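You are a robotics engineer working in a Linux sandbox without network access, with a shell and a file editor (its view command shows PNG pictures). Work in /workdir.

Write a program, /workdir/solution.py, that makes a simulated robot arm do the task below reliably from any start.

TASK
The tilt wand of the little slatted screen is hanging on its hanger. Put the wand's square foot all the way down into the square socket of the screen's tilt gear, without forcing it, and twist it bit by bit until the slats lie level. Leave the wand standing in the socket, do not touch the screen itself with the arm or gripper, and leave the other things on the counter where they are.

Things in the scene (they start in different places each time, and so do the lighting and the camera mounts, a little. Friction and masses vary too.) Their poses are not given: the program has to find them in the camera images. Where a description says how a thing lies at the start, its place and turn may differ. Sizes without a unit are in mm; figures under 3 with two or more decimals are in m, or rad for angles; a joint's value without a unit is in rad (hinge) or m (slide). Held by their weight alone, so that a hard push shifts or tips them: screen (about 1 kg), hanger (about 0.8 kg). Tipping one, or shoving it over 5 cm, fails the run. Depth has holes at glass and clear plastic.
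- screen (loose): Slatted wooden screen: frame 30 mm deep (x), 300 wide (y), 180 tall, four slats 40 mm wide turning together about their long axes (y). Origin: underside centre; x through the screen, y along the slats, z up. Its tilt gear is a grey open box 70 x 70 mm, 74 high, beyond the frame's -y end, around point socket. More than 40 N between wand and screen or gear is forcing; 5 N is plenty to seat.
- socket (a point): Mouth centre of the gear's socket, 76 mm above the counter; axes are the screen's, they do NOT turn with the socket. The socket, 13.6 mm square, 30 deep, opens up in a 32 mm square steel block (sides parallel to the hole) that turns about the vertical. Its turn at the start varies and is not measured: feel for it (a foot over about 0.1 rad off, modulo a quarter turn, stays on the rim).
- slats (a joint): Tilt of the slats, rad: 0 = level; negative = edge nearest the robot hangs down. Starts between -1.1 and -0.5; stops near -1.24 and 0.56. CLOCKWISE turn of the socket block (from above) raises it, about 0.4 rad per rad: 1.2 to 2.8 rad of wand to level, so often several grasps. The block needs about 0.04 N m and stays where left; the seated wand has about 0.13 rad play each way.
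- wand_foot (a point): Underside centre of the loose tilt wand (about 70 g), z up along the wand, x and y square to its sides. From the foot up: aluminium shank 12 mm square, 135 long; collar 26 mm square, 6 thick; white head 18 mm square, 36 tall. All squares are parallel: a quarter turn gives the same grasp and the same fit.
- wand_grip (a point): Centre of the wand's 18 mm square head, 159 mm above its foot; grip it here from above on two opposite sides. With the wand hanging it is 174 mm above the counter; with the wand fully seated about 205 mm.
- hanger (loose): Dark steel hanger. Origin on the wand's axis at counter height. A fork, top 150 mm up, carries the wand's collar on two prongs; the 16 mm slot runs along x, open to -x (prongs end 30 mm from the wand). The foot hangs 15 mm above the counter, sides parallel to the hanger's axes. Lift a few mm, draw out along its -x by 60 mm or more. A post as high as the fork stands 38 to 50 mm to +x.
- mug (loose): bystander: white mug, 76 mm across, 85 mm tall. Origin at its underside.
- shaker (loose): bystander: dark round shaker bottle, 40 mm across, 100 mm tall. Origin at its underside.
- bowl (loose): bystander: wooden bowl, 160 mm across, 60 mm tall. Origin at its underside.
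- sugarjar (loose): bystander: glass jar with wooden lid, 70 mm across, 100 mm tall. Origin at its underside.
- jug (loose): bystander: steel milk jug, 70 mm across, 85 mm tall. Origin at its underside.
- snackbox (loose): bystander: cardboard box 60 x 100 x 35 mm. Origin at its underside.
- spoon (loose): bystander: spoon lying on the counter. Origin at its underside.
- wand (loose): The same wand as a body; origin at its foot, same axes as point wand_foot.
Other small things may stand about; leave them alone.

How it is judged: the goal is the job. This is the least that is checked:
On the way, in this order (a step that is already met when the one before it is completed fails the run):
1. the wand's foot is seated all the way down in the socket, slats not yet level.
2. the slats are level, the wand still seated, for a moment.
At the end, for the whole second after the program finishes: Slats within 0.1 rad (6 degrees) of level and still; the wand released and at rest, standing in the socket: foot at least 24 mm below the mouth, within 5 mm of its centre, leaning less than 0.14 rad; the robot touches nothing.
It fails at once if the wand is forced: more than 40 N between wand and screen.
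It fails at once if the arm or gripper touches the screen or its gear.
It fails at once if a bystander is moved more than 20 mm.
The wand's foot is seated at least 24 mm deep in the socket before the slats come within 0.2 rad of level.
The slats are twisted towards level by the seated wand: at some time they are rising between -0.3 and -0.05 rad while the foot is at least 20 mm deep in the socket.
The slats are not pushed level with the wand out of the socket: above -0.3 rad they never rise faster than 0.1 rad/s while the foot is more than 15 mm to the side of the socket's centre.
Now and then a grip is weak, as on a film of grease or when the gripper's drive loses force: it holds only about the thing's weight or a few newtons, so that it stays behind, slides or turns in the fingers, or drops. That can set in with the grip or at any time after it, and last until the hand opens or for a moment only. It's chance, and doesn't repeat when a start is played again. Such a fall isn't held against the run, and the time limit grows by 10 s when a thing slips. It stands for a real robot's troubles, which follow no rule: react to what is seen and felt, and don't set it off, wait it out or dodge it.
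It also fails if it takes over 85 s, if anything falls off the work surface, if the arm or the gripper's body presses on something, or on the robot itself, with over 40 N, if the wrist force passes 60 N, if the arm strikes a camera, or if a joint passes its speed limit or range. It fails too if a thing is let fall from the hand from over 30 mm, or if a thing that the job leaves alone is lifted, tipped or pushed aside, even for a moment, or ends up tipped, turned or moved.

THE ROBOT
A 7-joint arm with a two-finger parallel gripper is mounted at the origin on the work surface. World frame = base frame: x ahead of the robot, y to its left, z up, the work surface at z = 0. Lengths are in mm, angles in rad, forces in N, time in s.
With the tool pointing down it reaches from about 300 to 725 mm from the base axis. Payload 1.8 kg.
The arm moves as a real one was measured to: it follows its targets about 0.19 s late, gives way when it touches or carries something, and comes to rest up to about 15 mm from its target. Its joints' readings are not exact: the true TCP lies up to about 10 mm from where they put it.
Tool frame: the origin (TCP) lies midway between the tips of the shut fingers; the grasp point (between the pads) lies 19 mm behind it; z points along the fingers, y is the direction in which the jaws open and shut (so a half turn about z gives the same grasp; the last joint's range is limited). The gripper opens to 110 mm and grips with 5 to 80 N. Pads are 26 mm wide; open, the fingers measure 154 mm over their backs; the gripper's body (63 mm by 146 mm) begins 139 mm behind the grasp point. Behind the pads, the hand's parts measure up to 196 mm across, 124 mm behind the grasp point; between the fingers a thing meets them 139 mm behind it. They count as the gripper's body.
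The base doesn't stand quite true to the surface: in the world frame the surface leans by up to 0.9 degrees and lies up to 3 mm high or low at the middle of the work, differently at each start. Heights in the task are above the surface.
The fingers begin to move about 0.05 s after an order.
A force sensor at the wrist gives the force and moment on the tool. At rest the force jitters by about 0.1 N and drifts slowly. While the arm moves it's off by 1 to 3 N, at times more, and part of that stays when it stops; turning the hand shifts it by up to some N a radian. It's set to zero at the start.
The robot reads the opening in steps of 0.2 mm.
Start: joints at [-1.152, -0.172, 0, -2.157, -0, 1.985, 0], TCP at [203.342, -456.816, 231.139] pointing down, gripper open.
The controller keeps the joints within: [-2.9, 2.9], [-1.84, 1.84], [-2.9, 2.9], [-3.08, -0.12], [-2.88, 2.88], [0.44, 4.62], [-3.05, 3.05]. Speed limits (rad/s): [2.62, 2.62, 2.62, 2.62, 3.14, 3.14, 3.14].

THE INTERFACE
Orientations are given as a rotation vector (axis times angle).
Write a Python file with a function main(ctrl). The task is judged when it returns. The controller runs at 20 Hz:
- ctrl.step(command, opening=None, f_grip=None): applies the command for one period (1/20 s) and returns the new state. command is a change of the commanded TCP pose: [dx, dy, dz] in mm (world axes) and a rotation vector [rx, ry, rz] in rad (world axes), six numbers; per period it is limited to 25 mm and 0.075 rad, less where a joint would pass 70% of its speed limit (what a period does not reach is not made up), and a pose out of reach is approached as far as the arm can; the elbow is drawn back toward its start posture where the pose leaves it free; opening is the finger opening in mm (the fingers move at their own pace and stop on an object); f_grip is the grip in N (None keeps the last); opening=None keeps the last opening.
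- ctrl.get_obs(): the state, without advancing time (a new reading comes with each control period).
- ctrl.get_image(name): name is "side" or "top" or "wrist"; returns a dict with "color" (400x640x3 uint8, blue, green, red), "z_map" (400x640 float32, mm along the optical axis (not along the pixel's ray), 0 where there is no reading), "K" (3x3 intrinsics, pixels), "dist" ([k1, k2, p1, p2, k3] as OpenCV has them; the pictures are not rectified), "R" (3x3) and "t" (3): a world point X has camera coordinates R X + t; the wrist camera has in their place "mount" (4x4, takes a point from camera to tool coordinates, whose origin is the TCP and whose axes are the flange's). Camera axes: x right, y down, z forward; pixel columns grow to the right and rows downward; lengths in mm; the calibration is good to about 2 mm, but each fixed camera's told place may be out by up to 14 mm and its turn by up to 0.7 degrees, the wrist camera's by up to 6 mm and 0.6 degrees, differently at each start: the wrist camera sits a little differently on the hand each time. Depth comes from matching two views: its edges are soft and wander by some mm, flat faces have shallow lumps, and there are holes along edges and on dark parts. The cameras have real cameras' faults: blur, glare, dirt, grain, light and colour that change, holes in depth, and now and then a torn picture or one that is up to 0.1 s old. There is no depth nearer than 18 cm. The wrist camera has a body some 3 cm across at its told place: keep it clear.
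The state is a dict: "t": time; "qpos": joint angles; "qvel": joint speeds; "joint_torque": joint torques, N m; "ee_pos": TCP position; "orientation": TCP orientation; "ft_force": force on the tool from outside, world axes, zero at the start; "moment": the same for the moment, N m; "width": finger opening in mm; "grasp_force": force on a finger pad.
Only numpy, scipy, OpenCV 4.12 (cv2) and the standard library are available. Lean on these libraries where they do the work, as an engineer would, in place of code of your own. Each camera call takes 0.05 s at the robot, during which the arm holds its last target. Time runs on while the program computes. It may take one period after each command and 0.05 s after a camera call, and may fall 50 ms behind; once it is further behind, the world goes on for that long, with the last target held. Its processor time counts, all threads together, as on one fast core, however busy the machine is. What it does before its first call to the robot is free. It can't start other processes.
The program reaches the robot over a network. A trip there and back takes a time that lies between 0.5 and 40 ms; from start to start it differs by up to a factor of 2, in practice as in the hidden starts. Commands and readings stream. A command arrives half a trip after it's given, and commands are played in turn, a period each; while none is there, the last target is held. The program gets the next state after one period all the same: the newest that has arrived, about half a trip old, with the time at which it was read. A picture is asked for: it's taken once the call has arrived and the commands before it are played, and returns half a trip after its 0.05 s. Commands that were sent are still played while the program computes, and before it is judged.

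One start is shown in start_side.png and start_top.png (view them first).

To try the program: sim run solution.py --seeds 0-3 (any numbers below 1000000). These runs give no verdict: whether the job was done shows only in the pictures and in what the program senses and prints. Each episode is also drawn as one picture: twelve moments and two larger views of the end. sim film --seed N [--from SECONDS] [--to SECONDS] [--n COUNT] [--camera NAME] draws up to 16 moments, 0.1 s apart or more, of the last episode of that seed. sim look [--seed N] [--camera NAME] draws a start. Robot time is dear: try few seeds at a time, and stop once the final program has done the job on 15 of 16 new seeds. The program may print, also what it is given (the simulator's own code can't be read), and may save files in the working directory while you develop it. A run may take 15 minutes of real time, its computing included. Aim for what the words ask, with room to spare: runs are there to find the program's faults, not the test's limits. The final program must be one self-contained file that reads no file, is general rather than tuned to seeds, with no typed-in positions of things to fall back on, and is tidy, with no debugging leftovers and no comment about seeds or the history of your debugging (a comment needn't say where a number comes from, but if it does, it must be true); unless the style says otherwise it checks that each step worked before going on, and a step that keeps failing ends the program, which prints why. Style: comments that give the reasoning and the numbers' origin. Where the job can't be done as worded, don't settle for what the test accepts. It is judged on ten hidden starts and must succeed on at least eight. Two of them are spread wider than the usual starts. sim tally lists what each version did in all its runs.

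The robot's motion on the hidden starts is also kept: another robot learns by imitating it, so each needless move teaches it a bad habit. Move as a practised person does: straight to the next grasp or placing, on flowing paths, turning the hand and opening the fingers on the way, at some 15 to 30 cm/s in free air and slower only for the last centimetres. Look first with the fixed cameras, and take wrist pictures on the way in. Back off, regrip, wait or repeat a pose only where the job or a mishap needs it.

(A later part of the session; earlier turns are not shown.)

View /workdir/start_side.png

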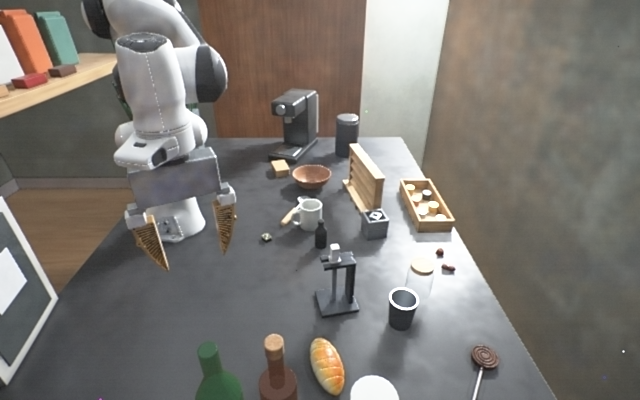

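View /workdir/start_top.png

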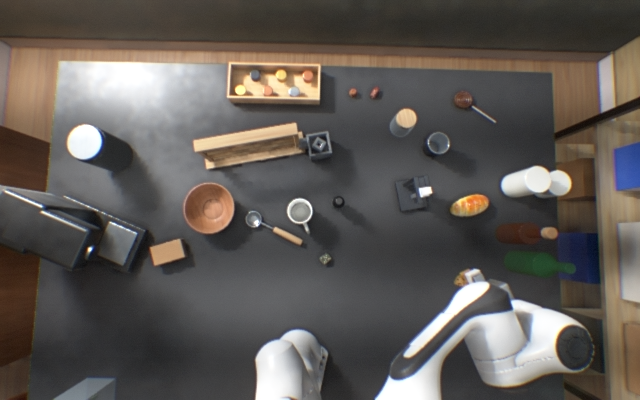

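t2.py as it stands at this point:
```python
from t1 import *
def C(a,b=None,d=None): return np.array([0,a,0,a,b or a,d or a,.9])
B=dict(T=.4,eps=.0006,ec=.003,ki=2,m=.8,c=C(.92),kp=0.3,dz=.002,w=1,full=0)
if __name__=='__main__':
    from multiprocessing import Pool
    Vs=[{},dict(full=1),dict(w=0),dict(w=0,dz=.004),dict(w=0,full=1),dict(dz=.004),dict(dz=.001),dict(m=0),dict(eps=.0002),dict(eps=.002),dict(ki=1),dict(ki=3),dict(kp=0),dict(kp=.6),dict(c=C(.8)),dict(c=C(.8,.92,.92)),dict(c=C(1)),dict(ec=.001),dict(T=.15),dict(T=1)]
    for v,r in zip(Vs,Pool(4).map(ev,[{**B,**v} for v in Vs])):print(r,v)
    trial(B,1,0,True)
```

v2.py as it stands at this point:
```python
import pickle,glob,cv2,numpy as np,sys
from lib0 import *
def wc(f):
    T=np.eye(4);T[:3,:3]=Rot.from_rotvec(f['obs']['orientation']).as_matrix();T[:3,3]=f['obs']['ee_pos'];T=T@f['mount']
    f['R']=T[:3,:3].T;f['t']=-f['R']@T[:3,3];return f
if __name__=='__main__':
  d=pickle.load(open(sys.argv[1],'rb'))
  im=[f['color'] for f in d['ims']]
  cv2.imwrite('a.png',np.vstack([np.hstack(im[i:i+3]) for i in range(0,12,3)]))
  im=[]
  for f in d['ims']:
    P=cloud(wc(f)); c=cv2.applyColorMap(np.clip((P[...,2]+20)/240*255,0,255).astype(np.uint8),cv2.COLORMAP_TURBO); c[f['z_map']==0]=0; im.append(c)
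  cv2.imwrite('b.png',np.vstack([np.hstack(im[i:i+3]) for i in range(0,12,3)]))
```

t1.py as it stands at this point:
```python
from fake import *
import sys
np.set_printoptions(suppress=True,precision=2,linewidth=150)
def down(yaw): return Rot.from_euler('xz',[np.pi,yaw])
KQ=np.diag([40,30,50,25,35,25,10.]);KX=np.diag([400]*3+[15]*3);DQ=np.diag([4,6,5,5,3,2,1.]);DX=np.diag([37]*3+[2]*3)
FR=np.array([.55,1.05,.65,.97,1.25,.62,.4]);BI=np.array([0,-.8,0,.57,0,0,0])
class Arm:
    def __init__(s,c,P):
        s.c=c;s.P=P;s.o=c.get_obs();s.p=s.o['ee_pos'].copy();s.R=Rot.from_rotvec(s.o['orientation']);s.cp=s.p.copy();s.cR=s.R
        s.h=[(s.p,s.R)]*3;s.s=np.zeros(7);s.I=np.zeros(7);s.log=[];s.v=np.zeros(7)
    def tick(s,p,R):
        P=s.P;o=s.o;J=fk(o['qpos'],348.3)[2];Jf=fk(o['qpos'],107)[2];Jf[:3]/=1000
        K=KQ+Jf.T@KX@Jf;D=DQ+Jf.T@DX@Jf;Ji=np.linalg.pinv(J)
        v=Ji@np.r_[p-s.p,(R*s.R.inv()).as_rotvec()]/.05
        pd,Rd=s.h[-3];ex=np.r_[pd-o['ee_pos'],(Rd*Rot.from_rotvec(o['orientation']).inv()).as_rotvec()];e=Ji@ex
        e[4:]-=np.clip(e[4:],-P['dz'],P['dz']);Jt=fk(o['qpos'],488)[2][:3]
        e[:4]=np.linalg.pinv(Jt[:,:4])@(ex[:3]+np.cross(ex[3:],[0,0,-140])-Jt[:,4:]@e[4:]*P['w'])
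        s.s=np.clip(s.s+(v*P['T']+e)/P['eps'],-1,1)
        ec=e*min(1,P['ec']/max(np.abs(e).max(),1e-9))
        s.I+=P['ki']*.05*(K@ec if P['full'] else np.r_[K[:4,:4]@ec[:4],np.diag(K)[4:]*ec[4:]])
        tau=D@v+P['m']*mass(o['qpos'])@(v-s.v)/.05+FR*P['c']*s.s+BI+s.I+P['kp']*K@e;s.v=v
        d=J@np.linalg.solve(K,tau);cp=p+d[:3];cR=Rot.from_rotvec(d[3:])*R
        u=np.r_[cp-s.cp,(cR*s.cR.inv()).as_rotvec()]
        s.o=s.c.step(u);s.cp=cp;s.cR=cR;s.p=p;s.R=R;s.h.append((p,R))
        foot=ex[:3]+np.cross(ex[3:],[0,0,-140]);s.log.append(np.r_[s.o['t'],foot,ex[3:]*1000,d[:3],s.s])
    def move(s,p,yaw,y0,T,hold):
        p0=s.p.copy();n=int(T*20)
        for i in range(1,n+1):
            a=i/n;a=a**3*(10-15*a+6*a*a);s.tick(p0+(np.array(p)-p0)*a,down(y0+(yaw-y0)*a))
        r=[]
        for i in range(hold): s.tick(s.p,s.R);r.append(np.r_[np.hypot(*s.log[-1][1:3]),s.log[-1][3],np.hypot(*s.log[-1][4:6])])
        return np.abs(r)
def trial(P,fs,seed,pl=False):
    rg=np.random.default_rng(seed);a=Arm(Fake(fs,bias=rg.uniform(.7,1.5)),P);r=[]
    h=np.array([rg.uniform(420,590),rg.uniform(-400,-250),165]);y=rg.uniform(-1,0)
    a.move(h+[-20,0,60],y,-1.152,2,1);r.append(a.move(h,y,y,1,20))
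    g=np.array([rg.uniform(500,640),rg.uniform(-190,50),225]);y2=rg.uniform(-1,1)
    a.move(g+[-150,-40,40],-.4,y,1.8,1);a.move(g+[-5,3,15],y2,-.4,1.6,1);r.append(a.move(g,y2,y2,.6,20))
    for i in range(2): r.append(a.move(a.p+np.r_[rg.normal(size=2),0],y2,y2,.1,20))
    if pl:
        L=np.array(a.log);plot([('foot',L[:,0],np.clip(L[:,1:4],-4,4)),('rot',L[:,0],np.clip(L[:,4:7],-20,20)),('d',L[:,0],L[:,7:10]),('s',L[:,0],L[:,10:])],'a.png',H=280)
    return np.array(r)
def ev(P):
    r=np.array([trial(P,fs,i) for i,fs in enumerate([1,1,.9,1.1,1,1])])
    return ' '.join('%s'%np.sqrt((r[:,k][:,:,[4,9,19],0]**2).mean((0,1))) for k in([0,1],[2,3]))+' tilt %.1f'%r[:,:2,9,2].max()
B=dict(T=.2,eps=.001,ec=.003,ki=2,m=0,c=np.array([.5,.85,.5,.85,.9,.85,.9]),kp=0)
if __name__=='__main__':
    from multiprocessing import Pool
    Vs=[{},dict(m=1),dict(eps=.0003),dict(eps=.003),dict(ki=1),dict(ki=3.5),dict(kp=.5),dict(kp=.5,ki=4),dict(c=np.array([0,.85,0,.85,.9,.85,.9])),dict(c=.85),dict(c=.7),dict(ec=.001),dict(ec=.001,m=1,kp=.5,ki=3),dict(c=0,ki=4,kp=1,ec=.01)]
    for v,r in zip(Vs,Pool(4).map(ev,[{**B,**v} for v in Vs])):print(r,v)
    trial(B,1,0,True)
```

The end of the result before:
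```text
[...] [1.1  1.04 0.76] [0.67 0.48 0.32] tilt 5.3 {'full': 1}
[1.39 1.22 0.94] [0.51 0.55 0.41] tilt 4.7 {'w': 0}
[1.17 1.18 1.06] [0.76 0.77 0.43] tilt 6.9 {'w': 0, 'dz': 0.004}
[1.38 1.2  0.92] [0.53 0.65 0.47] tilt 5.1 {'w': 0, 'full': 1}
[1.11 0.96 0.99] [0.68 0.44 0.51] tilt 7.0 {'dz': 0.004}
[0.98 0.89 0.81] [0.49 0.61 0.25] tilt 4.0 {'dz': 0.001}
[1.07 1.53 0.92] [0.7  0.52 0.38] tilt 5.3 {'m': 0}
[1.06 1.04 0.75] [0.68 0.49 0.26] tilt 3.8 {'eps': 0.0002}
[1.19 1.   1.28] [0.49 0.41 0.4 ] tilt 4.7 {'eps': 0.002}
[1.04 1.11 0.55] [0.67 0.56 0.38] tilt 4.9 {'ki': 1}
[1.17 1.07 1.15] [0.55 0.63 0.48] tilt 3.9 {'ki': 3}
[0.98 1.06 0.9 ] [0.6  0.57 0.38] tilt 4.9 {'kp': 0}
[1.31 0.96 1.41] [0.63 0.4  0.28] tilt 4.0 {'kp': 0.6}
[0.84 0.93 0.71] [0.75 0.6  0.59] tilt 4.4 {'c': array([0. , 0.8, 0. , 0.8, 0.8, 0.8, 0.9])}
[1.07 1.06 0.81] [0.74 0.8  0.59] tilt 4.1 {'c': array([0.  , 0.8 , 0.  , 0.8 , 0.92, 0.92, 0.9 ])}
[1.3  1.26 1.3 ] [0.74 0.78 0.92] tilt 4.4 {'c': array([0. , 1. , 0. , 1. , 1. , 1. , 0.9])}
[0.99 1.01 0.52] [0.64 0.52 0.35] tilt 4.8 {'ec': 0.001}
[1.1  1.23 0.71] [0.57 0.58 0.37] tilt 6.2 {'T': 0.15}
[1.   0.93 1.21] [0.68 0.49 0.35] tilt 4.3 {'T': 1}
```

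```bash
cd /workdir; python3 - <<'E'
s=open('t1.py').read()
s=s.replace("        s.I+=","        ec=ec/(1+(np.abs(v[:6]).max()/P['g'])**2)\n        s.I+=").replace("e[4:]-=np.clip(e[4:],-P['dz'],P['dz'])","e[4:]-=np.clip(e[4:],-P['dz'],P['dz'])")
open('t1.py','w').write(s)
E
cat > t2.py <<'E'
from t1 import *
def C(a,b=None,d=None): return np.array([0,a,0,a,b or a,d or a,.9])
B=dict(T=.4,eps=.0005,ec=.002,ki=2,m=.8,c=C(.9),kp=0.3,dz=.000,w=1,full=1,g=.03)
def ev(P):
    r=np.array([trial(P,fs,i) for i,fs in enumerate([1,1,.95,1.05,1,1,1,1,1,1])])
    return ' '.join('%s'%np.sqrt((r[:,k][:,:,[4,9,19],0]**2).mean((0,1))) for k in([0,1],[2,3]))+' tilt %.1f'%r[:,:2,9,2].max()
if __name__=='__main__':
    from multiprocessing import Pool
    Vs=[{},dict(g=.1),dict(g=.01),dict(g=10),dict(dz=.001),dict(dz=.001,full=0),dict(ki=3),dict(ki=1),dict(kp=0),dict(kp=.6),dict(c=C(.82)),dict(c=C(.96)),dict(m=0),dict(m=1.1),dict(eps=.0002),dict(eps=.0015)]
    for v,r in zip(Vs,Pool(4).map(ev,[{**B,**v} for v in Vs])):print(r,v)
    trial(B,1,0,True)
E
OMP_NUM_THREADS=1 python3 t2.py
```

```text
[0.68 0.88 1.15] [0.49 0.43 0.39] tilt 5.3 {}
[0.76 0.9  1.02] [0.5  0.4  0.44] tilt 5.2 {'g': 0.1}
[0.64 0.89 1.24] [0.49 0.44 0.34] tilt 5.5 {'g': 0.01}
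[0.72 0.94 0.86] [0.45 0.38 0.41] tilt 4.9 {'g': 10}
[0.73 1.16 1.05] [0.63 0.51 0.34] tilt 7.3 {'dz': 0.001}
[0.72 1.12 1.08] [0.57 0.51 0.28] tilt 7.3 {'dz': 0.001, 'full': 0}
[0.73 0.99 1.09] [0.53 0.44 0.33] tilt 5.8 {'ki': 3}
[0.64 0.85 1.16] [0.47 0.43 0.32] tilt 5.4 {'ki': 1}
[0.7  1.01 1.07] [0.51 0.46 0.4 ] tilt 5.5 {'kp': 0}
[0.72 0.87 0.99] [0.52 0.45 0.43] tilt 4.9 {'kp': 0.6}
[0.7  0.99 1.12] [0.63 0.57 0.46] tilt 6.5 {'c': array([0.  , 0.82, 0.  , 0.82, 0.82, 0.82, 0.9 ])}
[0.56 0.7  0.98] [0.41 0.38 0.36] tilt 4.5 {'c': array([0.  , 0.96, 0.  , 0.96, 0.96, 0.96, 0.9 ])}
[0.72 1.06 0.87] [0.63 0.64 0.4 ] tilt 6.2 {'m': 0}
[0.81 0.93 1.04] [0.52 0.44 0.28] tilt 5.9 {'m': 1.1}
[0.64 0.9  1.09] [0.51 0.57 0.32] tilt 5.6 {'eps': 0.0002}
[0.76 0.93 1.18] [0.5  0.49 0.33] tilt 5.7 {'eps': 0.0015}
```

```bash
cd /workdir; cat > v10.py <<'E'
from v2 import *
np.set_printoptions(suppress=True,precision=2)
rows=[]
def ortho(f,c,ctr,z,half,S):
    g=np.arange(-half*S,half*S)/S;Y,X=np.meshgrid(-g,-g);X=X+ctr[0];Y=Y+ctr[1]
    W=np.dstack([X,Y,z+c[0]*X+c[1]*Y+c[2]]).reshape(-1,3)
    uv=cv2.projectPoints(W,cv2.Rodrigues(f['R'])[0],f['t'],f['K'],f['dist'])[0].reshape(*X.shape,2).astype(np.float32)
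    return uv
for fn in sorted(glob.glob('data/c2_*')):
  d=pickle.load(open(fn,'rb'));a=[];b=[]
  for f in d['ims']:
    if f['name'] not in('h0','h2','g0','g1'): continue
    P=cloud(wc(f)); ok=f['z_map']>0; c=plane(P,ok);H=P[...,2]-P[...,0]*c[0]-P[...,1]*c[1]-c[2]
    h=f['name'][0]=='h';z=150 if h else 76
    uv=ortho(f,c,np.array(d['o']['hanger'][:2])+[15,0] if h else d['o']['gear'],z,55,4)
    a.append(cv2.remap(f['color'],uv,None,cv2.INTER_CUBIC))
    v=cv2.applyColorMap(np.clip((H-z+(15 if h else 45))*4,0,255).astype(np.uint8),cv2.COLORMAP_TURBO);v[~ok]=0
    b.append(cv2.remap(v,uv,None,cv2.INTER_NEAREST))
  rows+=[np.hstack(a),np.hstack(b)]
cv2.imwrite('a.png',np.vstack(rows))
E
python3 v10.py
```

View /workdir/a.png

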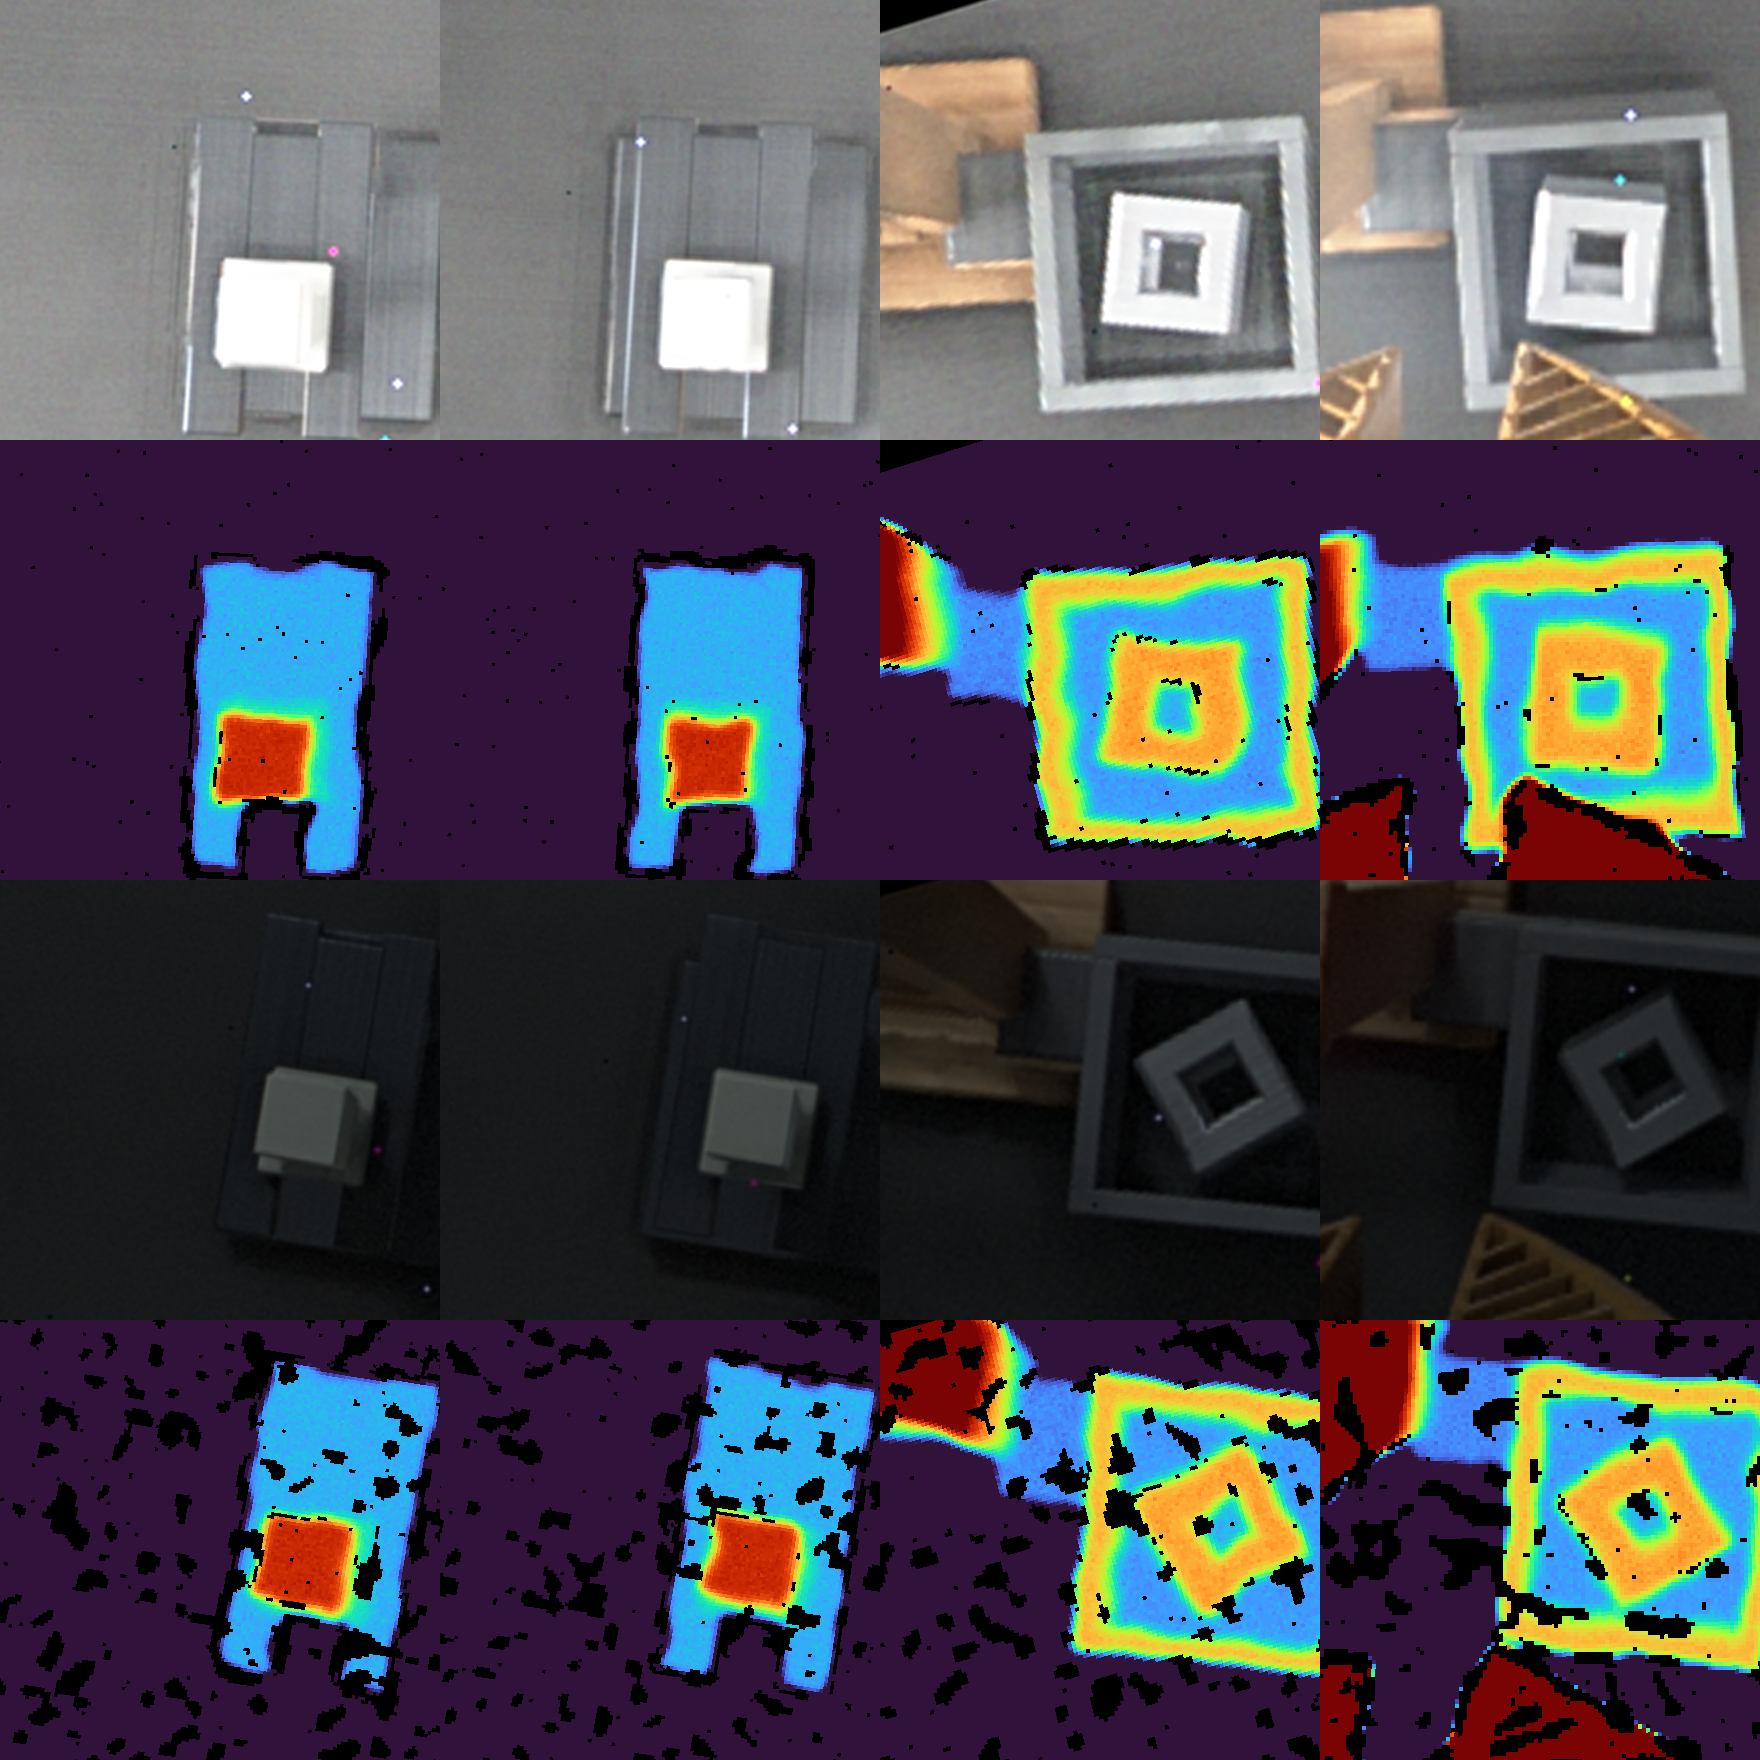

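```bash
cd /workdir; cat > v11.py <<'E'
from v2 import *
np.set_printoptions(suppress=True,precision=2,linewidth=150)
rows=[]
for fn in sorted(glob.glob('data/s_*')):
    d=pickle.load(open(fn,'rb'));f=d['wrist'];M=f['mount']
    P=(rays(f)*f['z_map'][...,None])@M[:3,:3].T+M[:3,3];ok=f['z_map']>0
    ims=[]
    for sg,u in((-1,175),(1,395)):
        c=cv2.resize(f['color'][210:290,u-50:u+50],None,fx=3,fy=3,interpolation=cv2.INTER_CUBIC);c=np.clip(c*(120/c.mean()),0,255).astype(np.uint8);ims.append(c)
    q=P[ok&(P[...,2]<25)&(np.abs(P[...,1])<85)&(np.abs(P[...,0])<30)]
    for ax in(1,0):
        W=680 if ax else 240;im=np.zeros((240,W,3),np.uint8)
        u=(q[:,ax]*4+W/2).astype(int).clip(0,W-1);v=((q[:,2]+45)*4).astype(int).clip(0,239)
        im[::40,::4]=im[::4,int(W/2)%40::40]=(0,120,0);im[180]=(0,0,200);im[v,u]=np.where(q[:,1:2]>0,[[255,255,255]],[[255,200,0]]);ims.append(im)
    rows.append(np.hstack(ims))
cv2.imwrite('a.png',np.vstack(rows))
E
python3 v11.py
```

View /workdir/a.png

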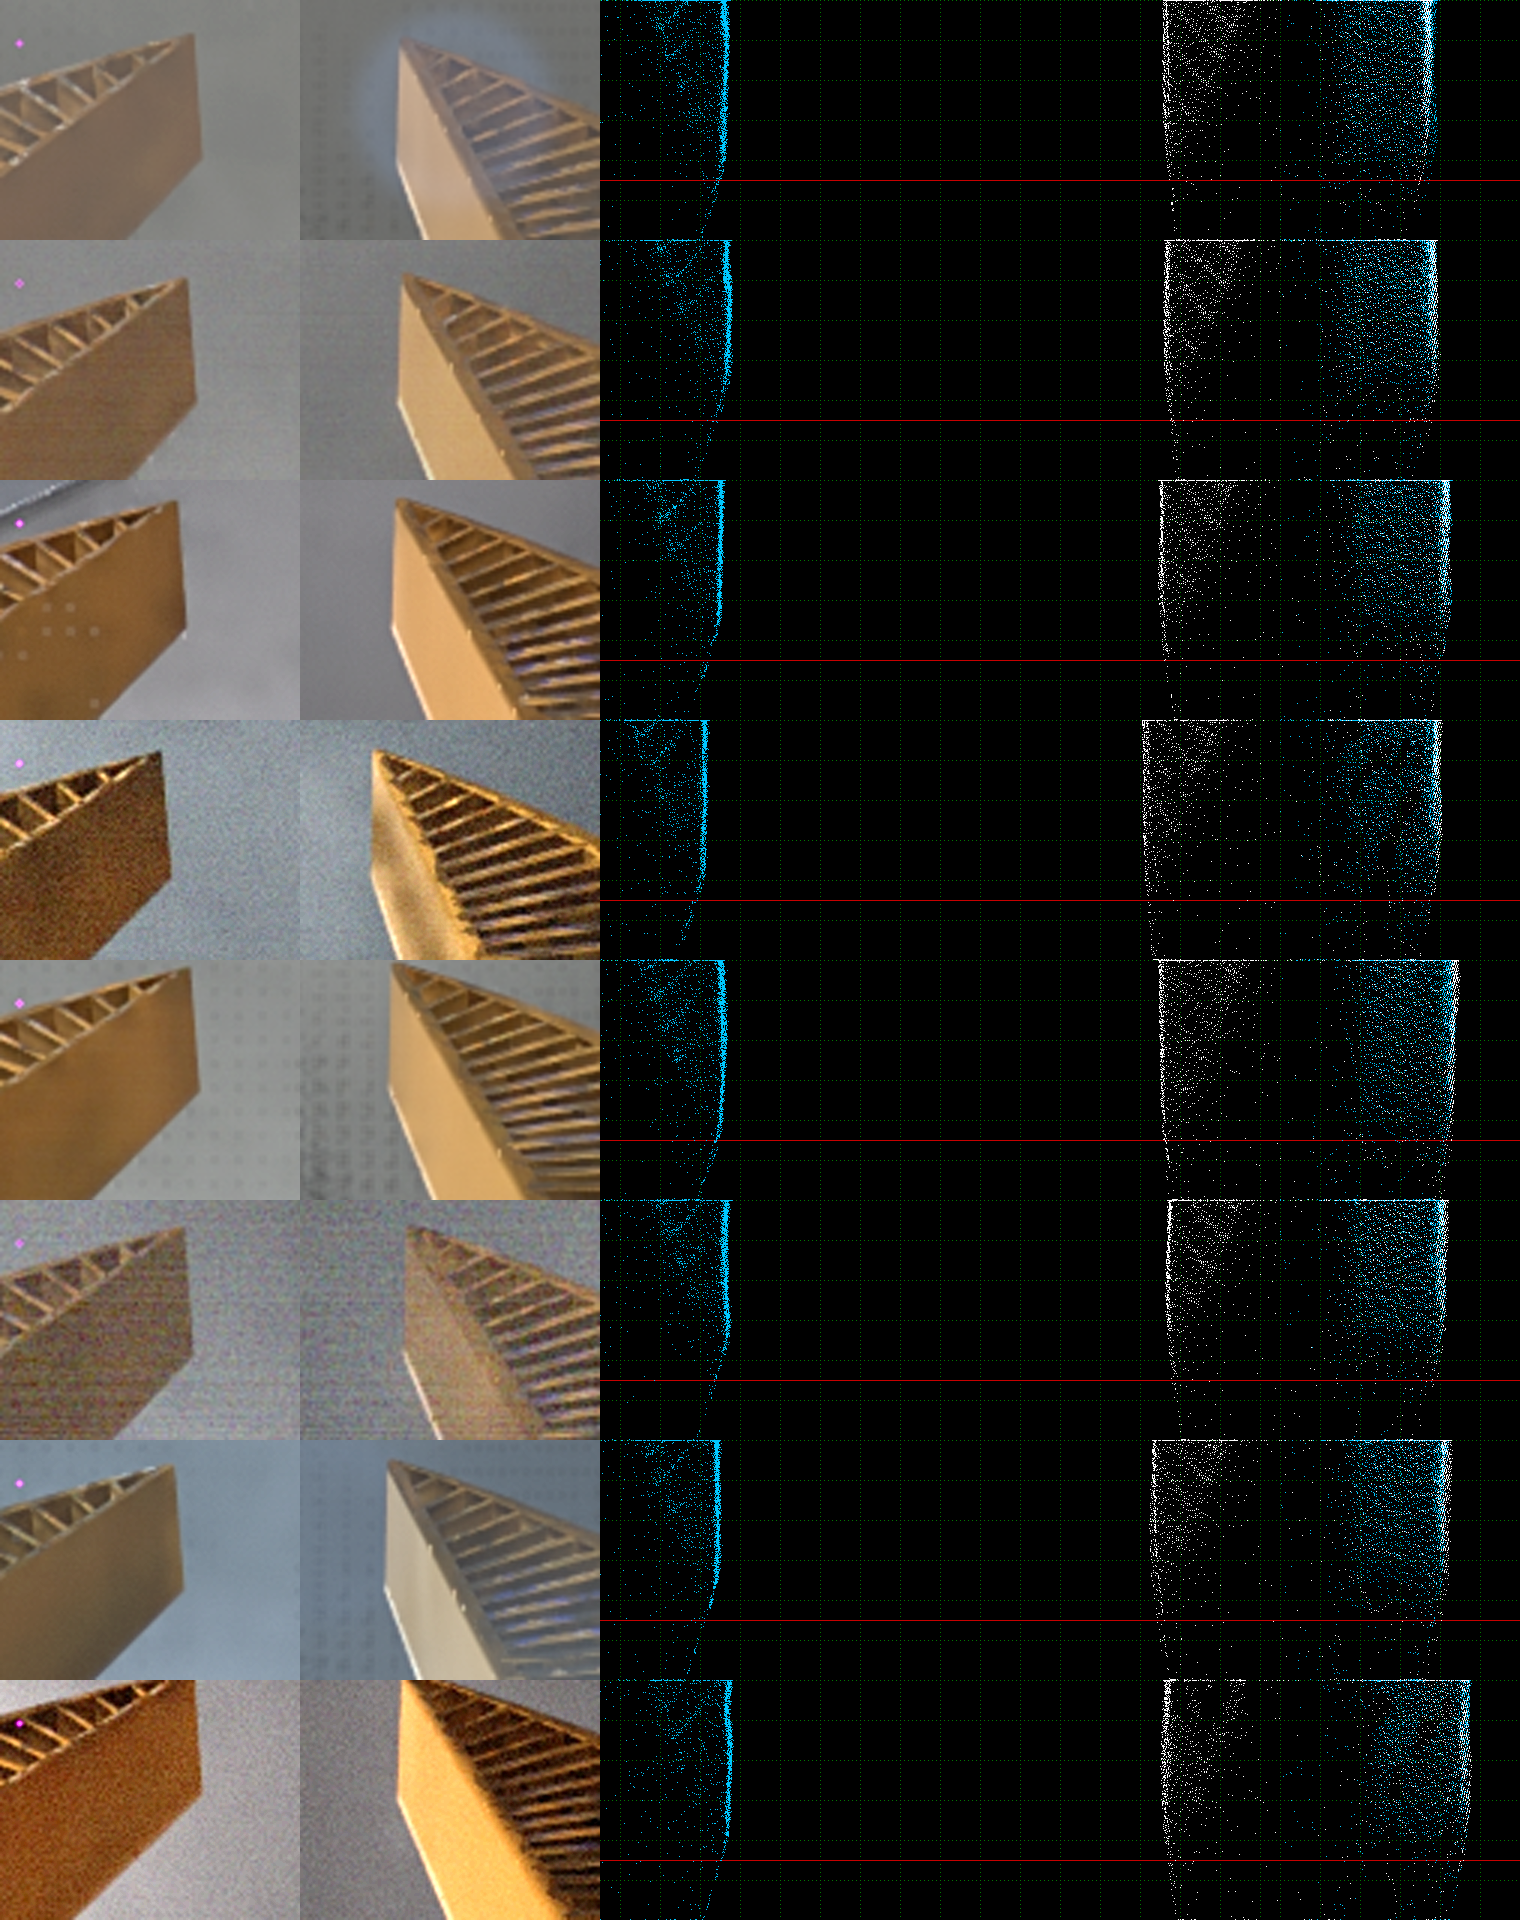

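```bash
cd /workdir; cat > core.py <<'E'
import cv2
import numpy as np
from scipy.spatial.transform import Rotation as Rot

cv2.setNumThreads(1)
DT = 0.05
QUARTER = np.pi / 2

def wrap(angle, period=QUARTER):
    return (angle + period / 2) % period - period / 2

def heading(yaw):
    return np.array([np.cos(yaw), np.sin(yaw), 0.0])

def frame(rotation, origin):
    T = np.eye(4)
    T[:3, :3], T[:3, 3] = rotation, origin
    return T

def apply(T, points):
    return np.asarray(points) @ T[:3, :3].T + T[:3, 3]

def planar(x, y, yaw):
    c, s = np.cos(yaw), np.sin(yaw)
    return frame([[c, -s, 0], [s, c, 0], [0, 0, 1]], [x, y, 0])

def lean(up):
    return np.array([-up[1], up[0], 0.0]) / up[2]

class View:
    _rays = {}

    def __init__(self, image, pose):
        self.K, self.dist, self.pose = image["K"], image["dist"], pose
        self.depth = image["z_map"]
        self.valid = self.depth > 0
        key = self.K.tobytes()
        if key not in self._rays:
            h, w = self.depth.shape
            grid = np.dstack(np.meshgrid(np.arange(w), np.arange(h))).astype(np.float32)
            xy = cv2.undistortPoints(grid.reshape(-1, 1, 2), self.K, self.dist)
            self._rays[key] = np.dstack([xy.reshape(h, w, 2), np.ones((h, w), np.float32)])
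        self.rays = self._rays[key]
        self.local = self.rays * self.depth[..., None]
        self.color = cv2.GaussianBlur(image["color"].astype(np.float32), (0, 0), 0.7)

    def points(self, pose, step=1):
        P = cv2.transform(self.local[::step, ::step], pose[:3])
        return P.reshape(-1, 3).compress(self.valid[::step, ::step].ravel(), axis=0)

    def project(self, pose, points):
        C = apply(np.linalg.inv(pose), points)
        uv = cv2.projectPoints(C.reshape(-1, 3), np.zeros(3), np.zeros(3), self.K, self.dist)[0]
        return uv.reshape(*C.shape[:-1], 2)

    def level(self):
        P = self.points(self.pose, 5)
        P = P[(np.abs(P[:, 2]) < 45) & (np.hypot(P[:, 0], P[:, 1]) < 900)]
        A = np.c_[P[:, :2], np.ones(len(P))]
        c = np.array([0, 0, np.percentile(P[:, 2], 35)])
        for tolerance in (15, 8, 4, 2.5):
            near = np.abs(A @ c - P[:, 2]) < tolerance
            c = np.linalg.lstsq(A[near], P[near, 2], rcond=None)[0]
        self.up = np.array([-c[0], -c[1], 1]) / np.hypot(1, np.hypot(*c[:2]))
        self.counter = frame(Rot.from_rotvec(lean(self.up)).as_matrix(), [0, 0, c[2]])
        self.above = np.linalg.inv(self.counter) @ self.pose
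        return self

def rectangle(x0, x1, y0, y1, z, pieces=2):
    corners = np.array([[x0, y0, z], [x1, y0, z], [x1, y1, z], [x0, y1, z]], float)
    return np.vstack([line(a, b, pieces) for a, b in zip(corners, np.roll(corners, -1, axis=0))])

def square(side, z, pieces=2):
    return rectangle(-side / 2, side / 2, -side / 2, side / 2, z, pieces)

def line(a, b, pieces=1):
    knots = np.linspace(a, b, pieces + 1)
    return np.stack([knots[:-1], knots[1:]], axis=1)

def fit_edges(view, pose, model, guess, spans, hidden=None):
    x, spans = np.array(guess, float), np.array(spans, float)
    n = len(x)
    along = np.linspace(0.1, 0.9, 10)[:, None, None]
    steps = np.linspace(-1, 1, 15 if n < 4 else 9)
    grid = np.stack(np.meshgrid(*[steps] * n), axis=-1).reshape(-1, n).astype(np.float32)
    for scale in (1, 0.3, 0.1):
        trials = np.vstack([x, x + np.diag(spans * scale)])
        segments = np.array([model(*t) for t in trials])
        uv = view.project(pose, segments)
        a, b = uv[0, :, 0], uv[0, :, 1]
        length = np.linalg.norm(b - a, axis=1)
        normal = (b - a)[:, ::-1] * [1, -1] / length[:, None]
        shift = ((uv[1:] - uv[0]).mean(axis=2) * normal).sum(axis=2)
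        half = int(4 * np.abs(shift).sum(axis=0).max()) + 8
        offsets = np.arange(-half, half + 1) / 4
        centres = a + along * (b - a)
        taps = (centres[:, :, None] + offsets[:, None] * normal[:, None]).astype(np.float32)
        strip = cv2.remap(view.color, taps.reshape(-1, len(offsets), 2), None, cv2.INTER_LINEAR,
                          borderMode=cv2.BORDER_REPLICATE).reshape(*taps.shape[:3], 3)
        profile = strip.mean(axis=0)
        contrast = np.linalg.norm(profile[:, 4:] - profile[:, :-4], axis=2)
        seen = np.all((centres.min(axis=0) > 2) & (centres.max(axis=0) < np.array(view.depth.shape[::-1]) - 3), axis=1)
        if hidden is not None:
            px = np.clip(centres, 0, np.array(view.depth.shape[::-1]) - 1).astype(int)
            seen &= ~hidden[px[..., 1], px[..., 0]].any(axis=0)
        weight = length * seen
        merit = (np.sqrt(contrast) * weight[:, None]).astype(np.float32)
        cols = grid @ (4 * shift).astype(np.float32) + np.float32(half - 2)
        low = cols.astype(int)
        part = cols - low
        low += np.arange(len(a)) * merit.shape[1]
        score = (merit.take(low) * (1 - part) + merit.take(low + 1) * part).sum(axis=1)
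        best = score.argmax()
        x = x + grid[best] * spans * scale
        if scale == 1:
            background = np.median(merit, axis=1).sum()
    return x, score[best] / max(background, 1e-6)

def long_axis(points):
    centre, (a, b), angle = cv2.minAreaRect(np.ascontiguousarray(points[:, :2], np.float32))
    if b > a:
        a, b, angle = b, a, angle + 90
    return np.array(centre), a, b, np.radians(angle)

def finger_edges(width):
    parts = []
    for y in (-width / 2, width / 2):
        parts += [line([-12, y, 0], [12, y, 0], 2), line([-13, y, -2], [-13, y, -30], 2), line([13, y, -2], [13, y, -30], 2)]
    return np.vstack(parts)

def mount_error(view, mount, width):
    P = view.points(mount)
    P = P[(P[:, 2] < -12) & (np.abs(P[:, 0]) < 25) & (np.abs(np.abs(P[:, 1]) - width / 2) < 30)]
    left, right = P[P[:, 1] < 0], P[P[:, 1] > 0]
    dy = (np.percentile(left[:, 1], 70) + np.percentile(right[:, 1], 10)) / 2
    dx = np.percentile(right[:, 0], 70) - 13
    edges = finger_edges(width)
    x, q = fit_edges(view, mount, lambda *d: edges + d, [dx, dy, 0], [3, 3, 7])
    return x, q, (dx, dy)

HANGER_EDGES = np.vstack([line([-30, s, 150], [50, s, 150], 4) for s in (-22, 22)] + [square(26, 156), square(18, 192)])

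def locate_hanger(view, guess):
    P = view.points(view.above)
    P = P[(P[:, 2] > 140) & (P[:, 2] < 200)]
    P = P[np.linalg.norm(P[:, :2] - guess[:2], axis=1) < 90]
    head = P[P[:, 2] > 186]
    head = head[np.linalg.norm(head[:, :2] - np.median(head[:, :2], axis=0), axis=1) < 16][:, :2].mean(axis=0)
    fork = P[(np.abs(P[:, 2] - 150) < 4) & (np.linalg.norm(P[:, :2] - head, axis=1) < 60)]
    centre, a, b, yaw = long_axis(fork)
    if heading(yaw)[:2] @ (centre - head) < 0:
        yaw += np.pi
    g = [*head, wrap(yaw, 2 * np.pi)]
    x, q = fit_edges(view, view.above, lambda *p: apply(planar(*p), HANGER_EDGES), g, [2.5, 2.5, 0.08])
    return x, q, g, a, b
E
cat > v12.py <<'E'
from core import *
import pickle,glob,time
np.set_printoptions(suppress=True,precision=2,linewidth=150)
def draw(view,pose,segs,S=4,pad=12,size=(380,380),im=None):
    uv=view.project(pose,segs);c=view.color if im is None else im
    lo=uv.reshape(-1,2).min(0)-pad;hi=uv.reshape(-1,2).max(0)+pad;S=min(size[0]/(hi-lo)[0],size[1]/(hi-lo)[1])
    A=np.array([[S,0,-lo[0]*S],[0,S,-lo[1]*S]]);o=cv2.warpAffine(c,A,size,flags=cv2.INTER_CUBIC)
    o=np.clip(o*(230/np.percentile(o,99)),0,255).astype(np.uint8)
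    for a,b in (uv-lo)*S:
        for t in np.linspace(0,1,4): cv2.circle(o,tuple(np.round((a+(b-a)*t)*16).astype(int).tolist()),12,(0,0,255),-1,cv2.LINE_AA,4)
    return o
def tile(ims,n):
    ims=ims+[np.zeros_like(ims[0])]*(-len(ims)%n);return np.vstack([np.hstack(ims[i:i+n]) for i in range(0,len(ims),n)])
def hand(o): return frame(Rot.from_rotvec(o['orientation']).as_matrix(),o['ee_pos'])
if __name__=='__main__':
  ims=[]
  for fn in sorted(glob.glob('data/s_*')):
    d=pickle.load(open(fn,'rb'));f=d['wrist'];t=time.process_time();v=View(f,f['mount']);t1=time.process_time();r=mount_error(v,f['mount'],d['obs']['width']);print(r,t1-t,time.process_time()-t1)
    ims.append(draw(v,f['mount'],finger_edges(d['obs']['width'])+r[0],size=(950,260)))
  cv2.imwrite('a.png',tile(ims,2));ims=[]
  for fn in sorted(glob.glob('data/c2_*')):
    d=pickle.load(open(fn,'rb'))
    for f in d['ims'][:3]:
        v=View(f,f['mount']);print(mount_error(v,f['mount'],f['obs']['width']))
        t=time.process_time();v=View(f,hand(f['obs'])@f['mount']).level();r=locate_hanger(v,np.array(d['o']['hanger']));print(r,time.process_time()-t,v.up)
        ims.append(draw(v,v.above,apply(planar(*r[0]),HANGER_EDGES),size=(450,500)))
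  cv2.imwrite('b.png',tile(ims,3))
E
export OMP_NUM_THREADS=1; python3 v12.py
```

View /workdir/a.png

View /workdir/b.png

```text
(array([-4.79,  1.23,  0.6 ]), np.float64(3.5060830934964735), (np.float32(-6.075443), np.float32(1.2261295))) 0.045172875 0.011589320999999986
(array([-4.24,  1.29, -3.  ]), np.float64(3.812340952414532), (np.float32(-4.6710825), np.float32(1.7157497))) 0.006869296999999941 0.009431319000000049
(array([-0.69, -0.1 , -3.7 ]), np.float64(4.040031645494267), (np.float32(-1.6739702), np.float32(0.19736671))) 0.0075270069999999745 0.011579675999999983
(array([-3.23, -3.92, -2.  ]), np.float64(3.3790180923417115), (np.float32(-3.6618633), np.float32(-3.9242039))) 0.005278706999999994 0.009163571999999953
(array([0.35, 0.05, 3.4 ]), np.float64(3.1709736153878856), (np.float32(0.51825047), np.float32(0.35261345))) 0.004170791999999923 0.009545086000000036
(array([-1.26,  1.77, -5.7 ]), np.float64(3.2491124255607944), (np.float32(-2.3290396), np.float32(1.7303047))) 0.005124106999999989 0.010162913000000051
(array([-1.77, -1.39, -2.1 ]), np.float64(3.790671387766006), (np.float32(-1.7231226), np.float32(-1.1359386))) 0.003623358000000021 0.015260154999999997
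(array([4.21, 1.51, 1.6 ]), np.float64(3.465178811166594), (np.float32(2.7923908), np.float32(1.6363277))) 0.010133484999999887 0.01705006599999992
(array([-2.87,  2.29, -6.4 ]), np.float64(2.9405887114156104), (np.float32(-4.3304176), np.float32(2.415783)))
(array([ 521.97, -354.25,   -0.03]), np.float64(3.2011779653089905), [np.float32(522.47095), np.float32(-354.96832), np.float64(-0.045823814454502454)], 76.48672485351562, 41.91627502441406) 0.021137042000000106 [0. 0. 1.]
(array([-2.26,  2.6 , -8.2 ]), np.float64(2.8651796392479967), (np.float32(-4.529331), np.float32(2.3419476)))
(array([ 523.22, -353.23,   -0.06]), np.float64(2.651426864895277), [np.float32(524.18317), np.float32(-352.65677), np.float64(-0.08204626738899812)], 79.91314697265625, 42.81504440307617) 0.01975042199999999 [0. 0. 1.]
(array([-2.77,  2.33, -6.4 ]), np.float64(2.959253442148007), (np.float32(-4.5276947), np.float32(2.4567795)))
(array([ 521.75, -354.07,   -0.05]), np.float64(2.8994604482020714), [np.float32(522.10596), np.float32(-354.6784), np.float64(-0.044164798253437)], 75.71003723144531, 41.645931243896484) 0.01906101299999996 [0. 0. 1.]
(array([-4.71, -5.35,  4.  ]), np.float64(2.9641949126853633), (np.float32(-3.5496235), np.float32(-2.7821846)))
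(array([ 549.75, -305.03,   -0.17]), np.float64(2.9886099775227573), [np.float32(548.68115), np.float32(-305.98935), np.float64(-0.17613574870149762)], 77.52758026123047, 42.3167839050293) 0.021358502 [0.01 0.02 1.  ]
(array([-4.93, -5.34,  3.6 ]), np.float64(2.843287850882128), (np.float32(-3.6821918), np.float32(-2.9384403)))
(array([ 550.27, -303.97,   -0.15]), np.float64(3.0294074718824042), [np.float32(550.87946), np.float32(-304.33087), np.float64(-0.18417037255221125)], 78.57217407226562, 42.450233459472656) 0.02228655699999993 [0.01 0.02 1.  ]
(array([-4.82, -5.39,  4.  ]), np.float64(2.547606104732064), (np.float32(-3.5342178), np.float32(-2.819315)))
(array([ 549.11, -305.15,   -0.17]), np.float64(2.990609336042817), [np.float32(548.756), np.float32(-305.86655), np.float64(-0.16249650233671176)], 77.81586456298828, 42.87771224975586) 0.021131943000000097 [0.01 0.02 1.  ]
```

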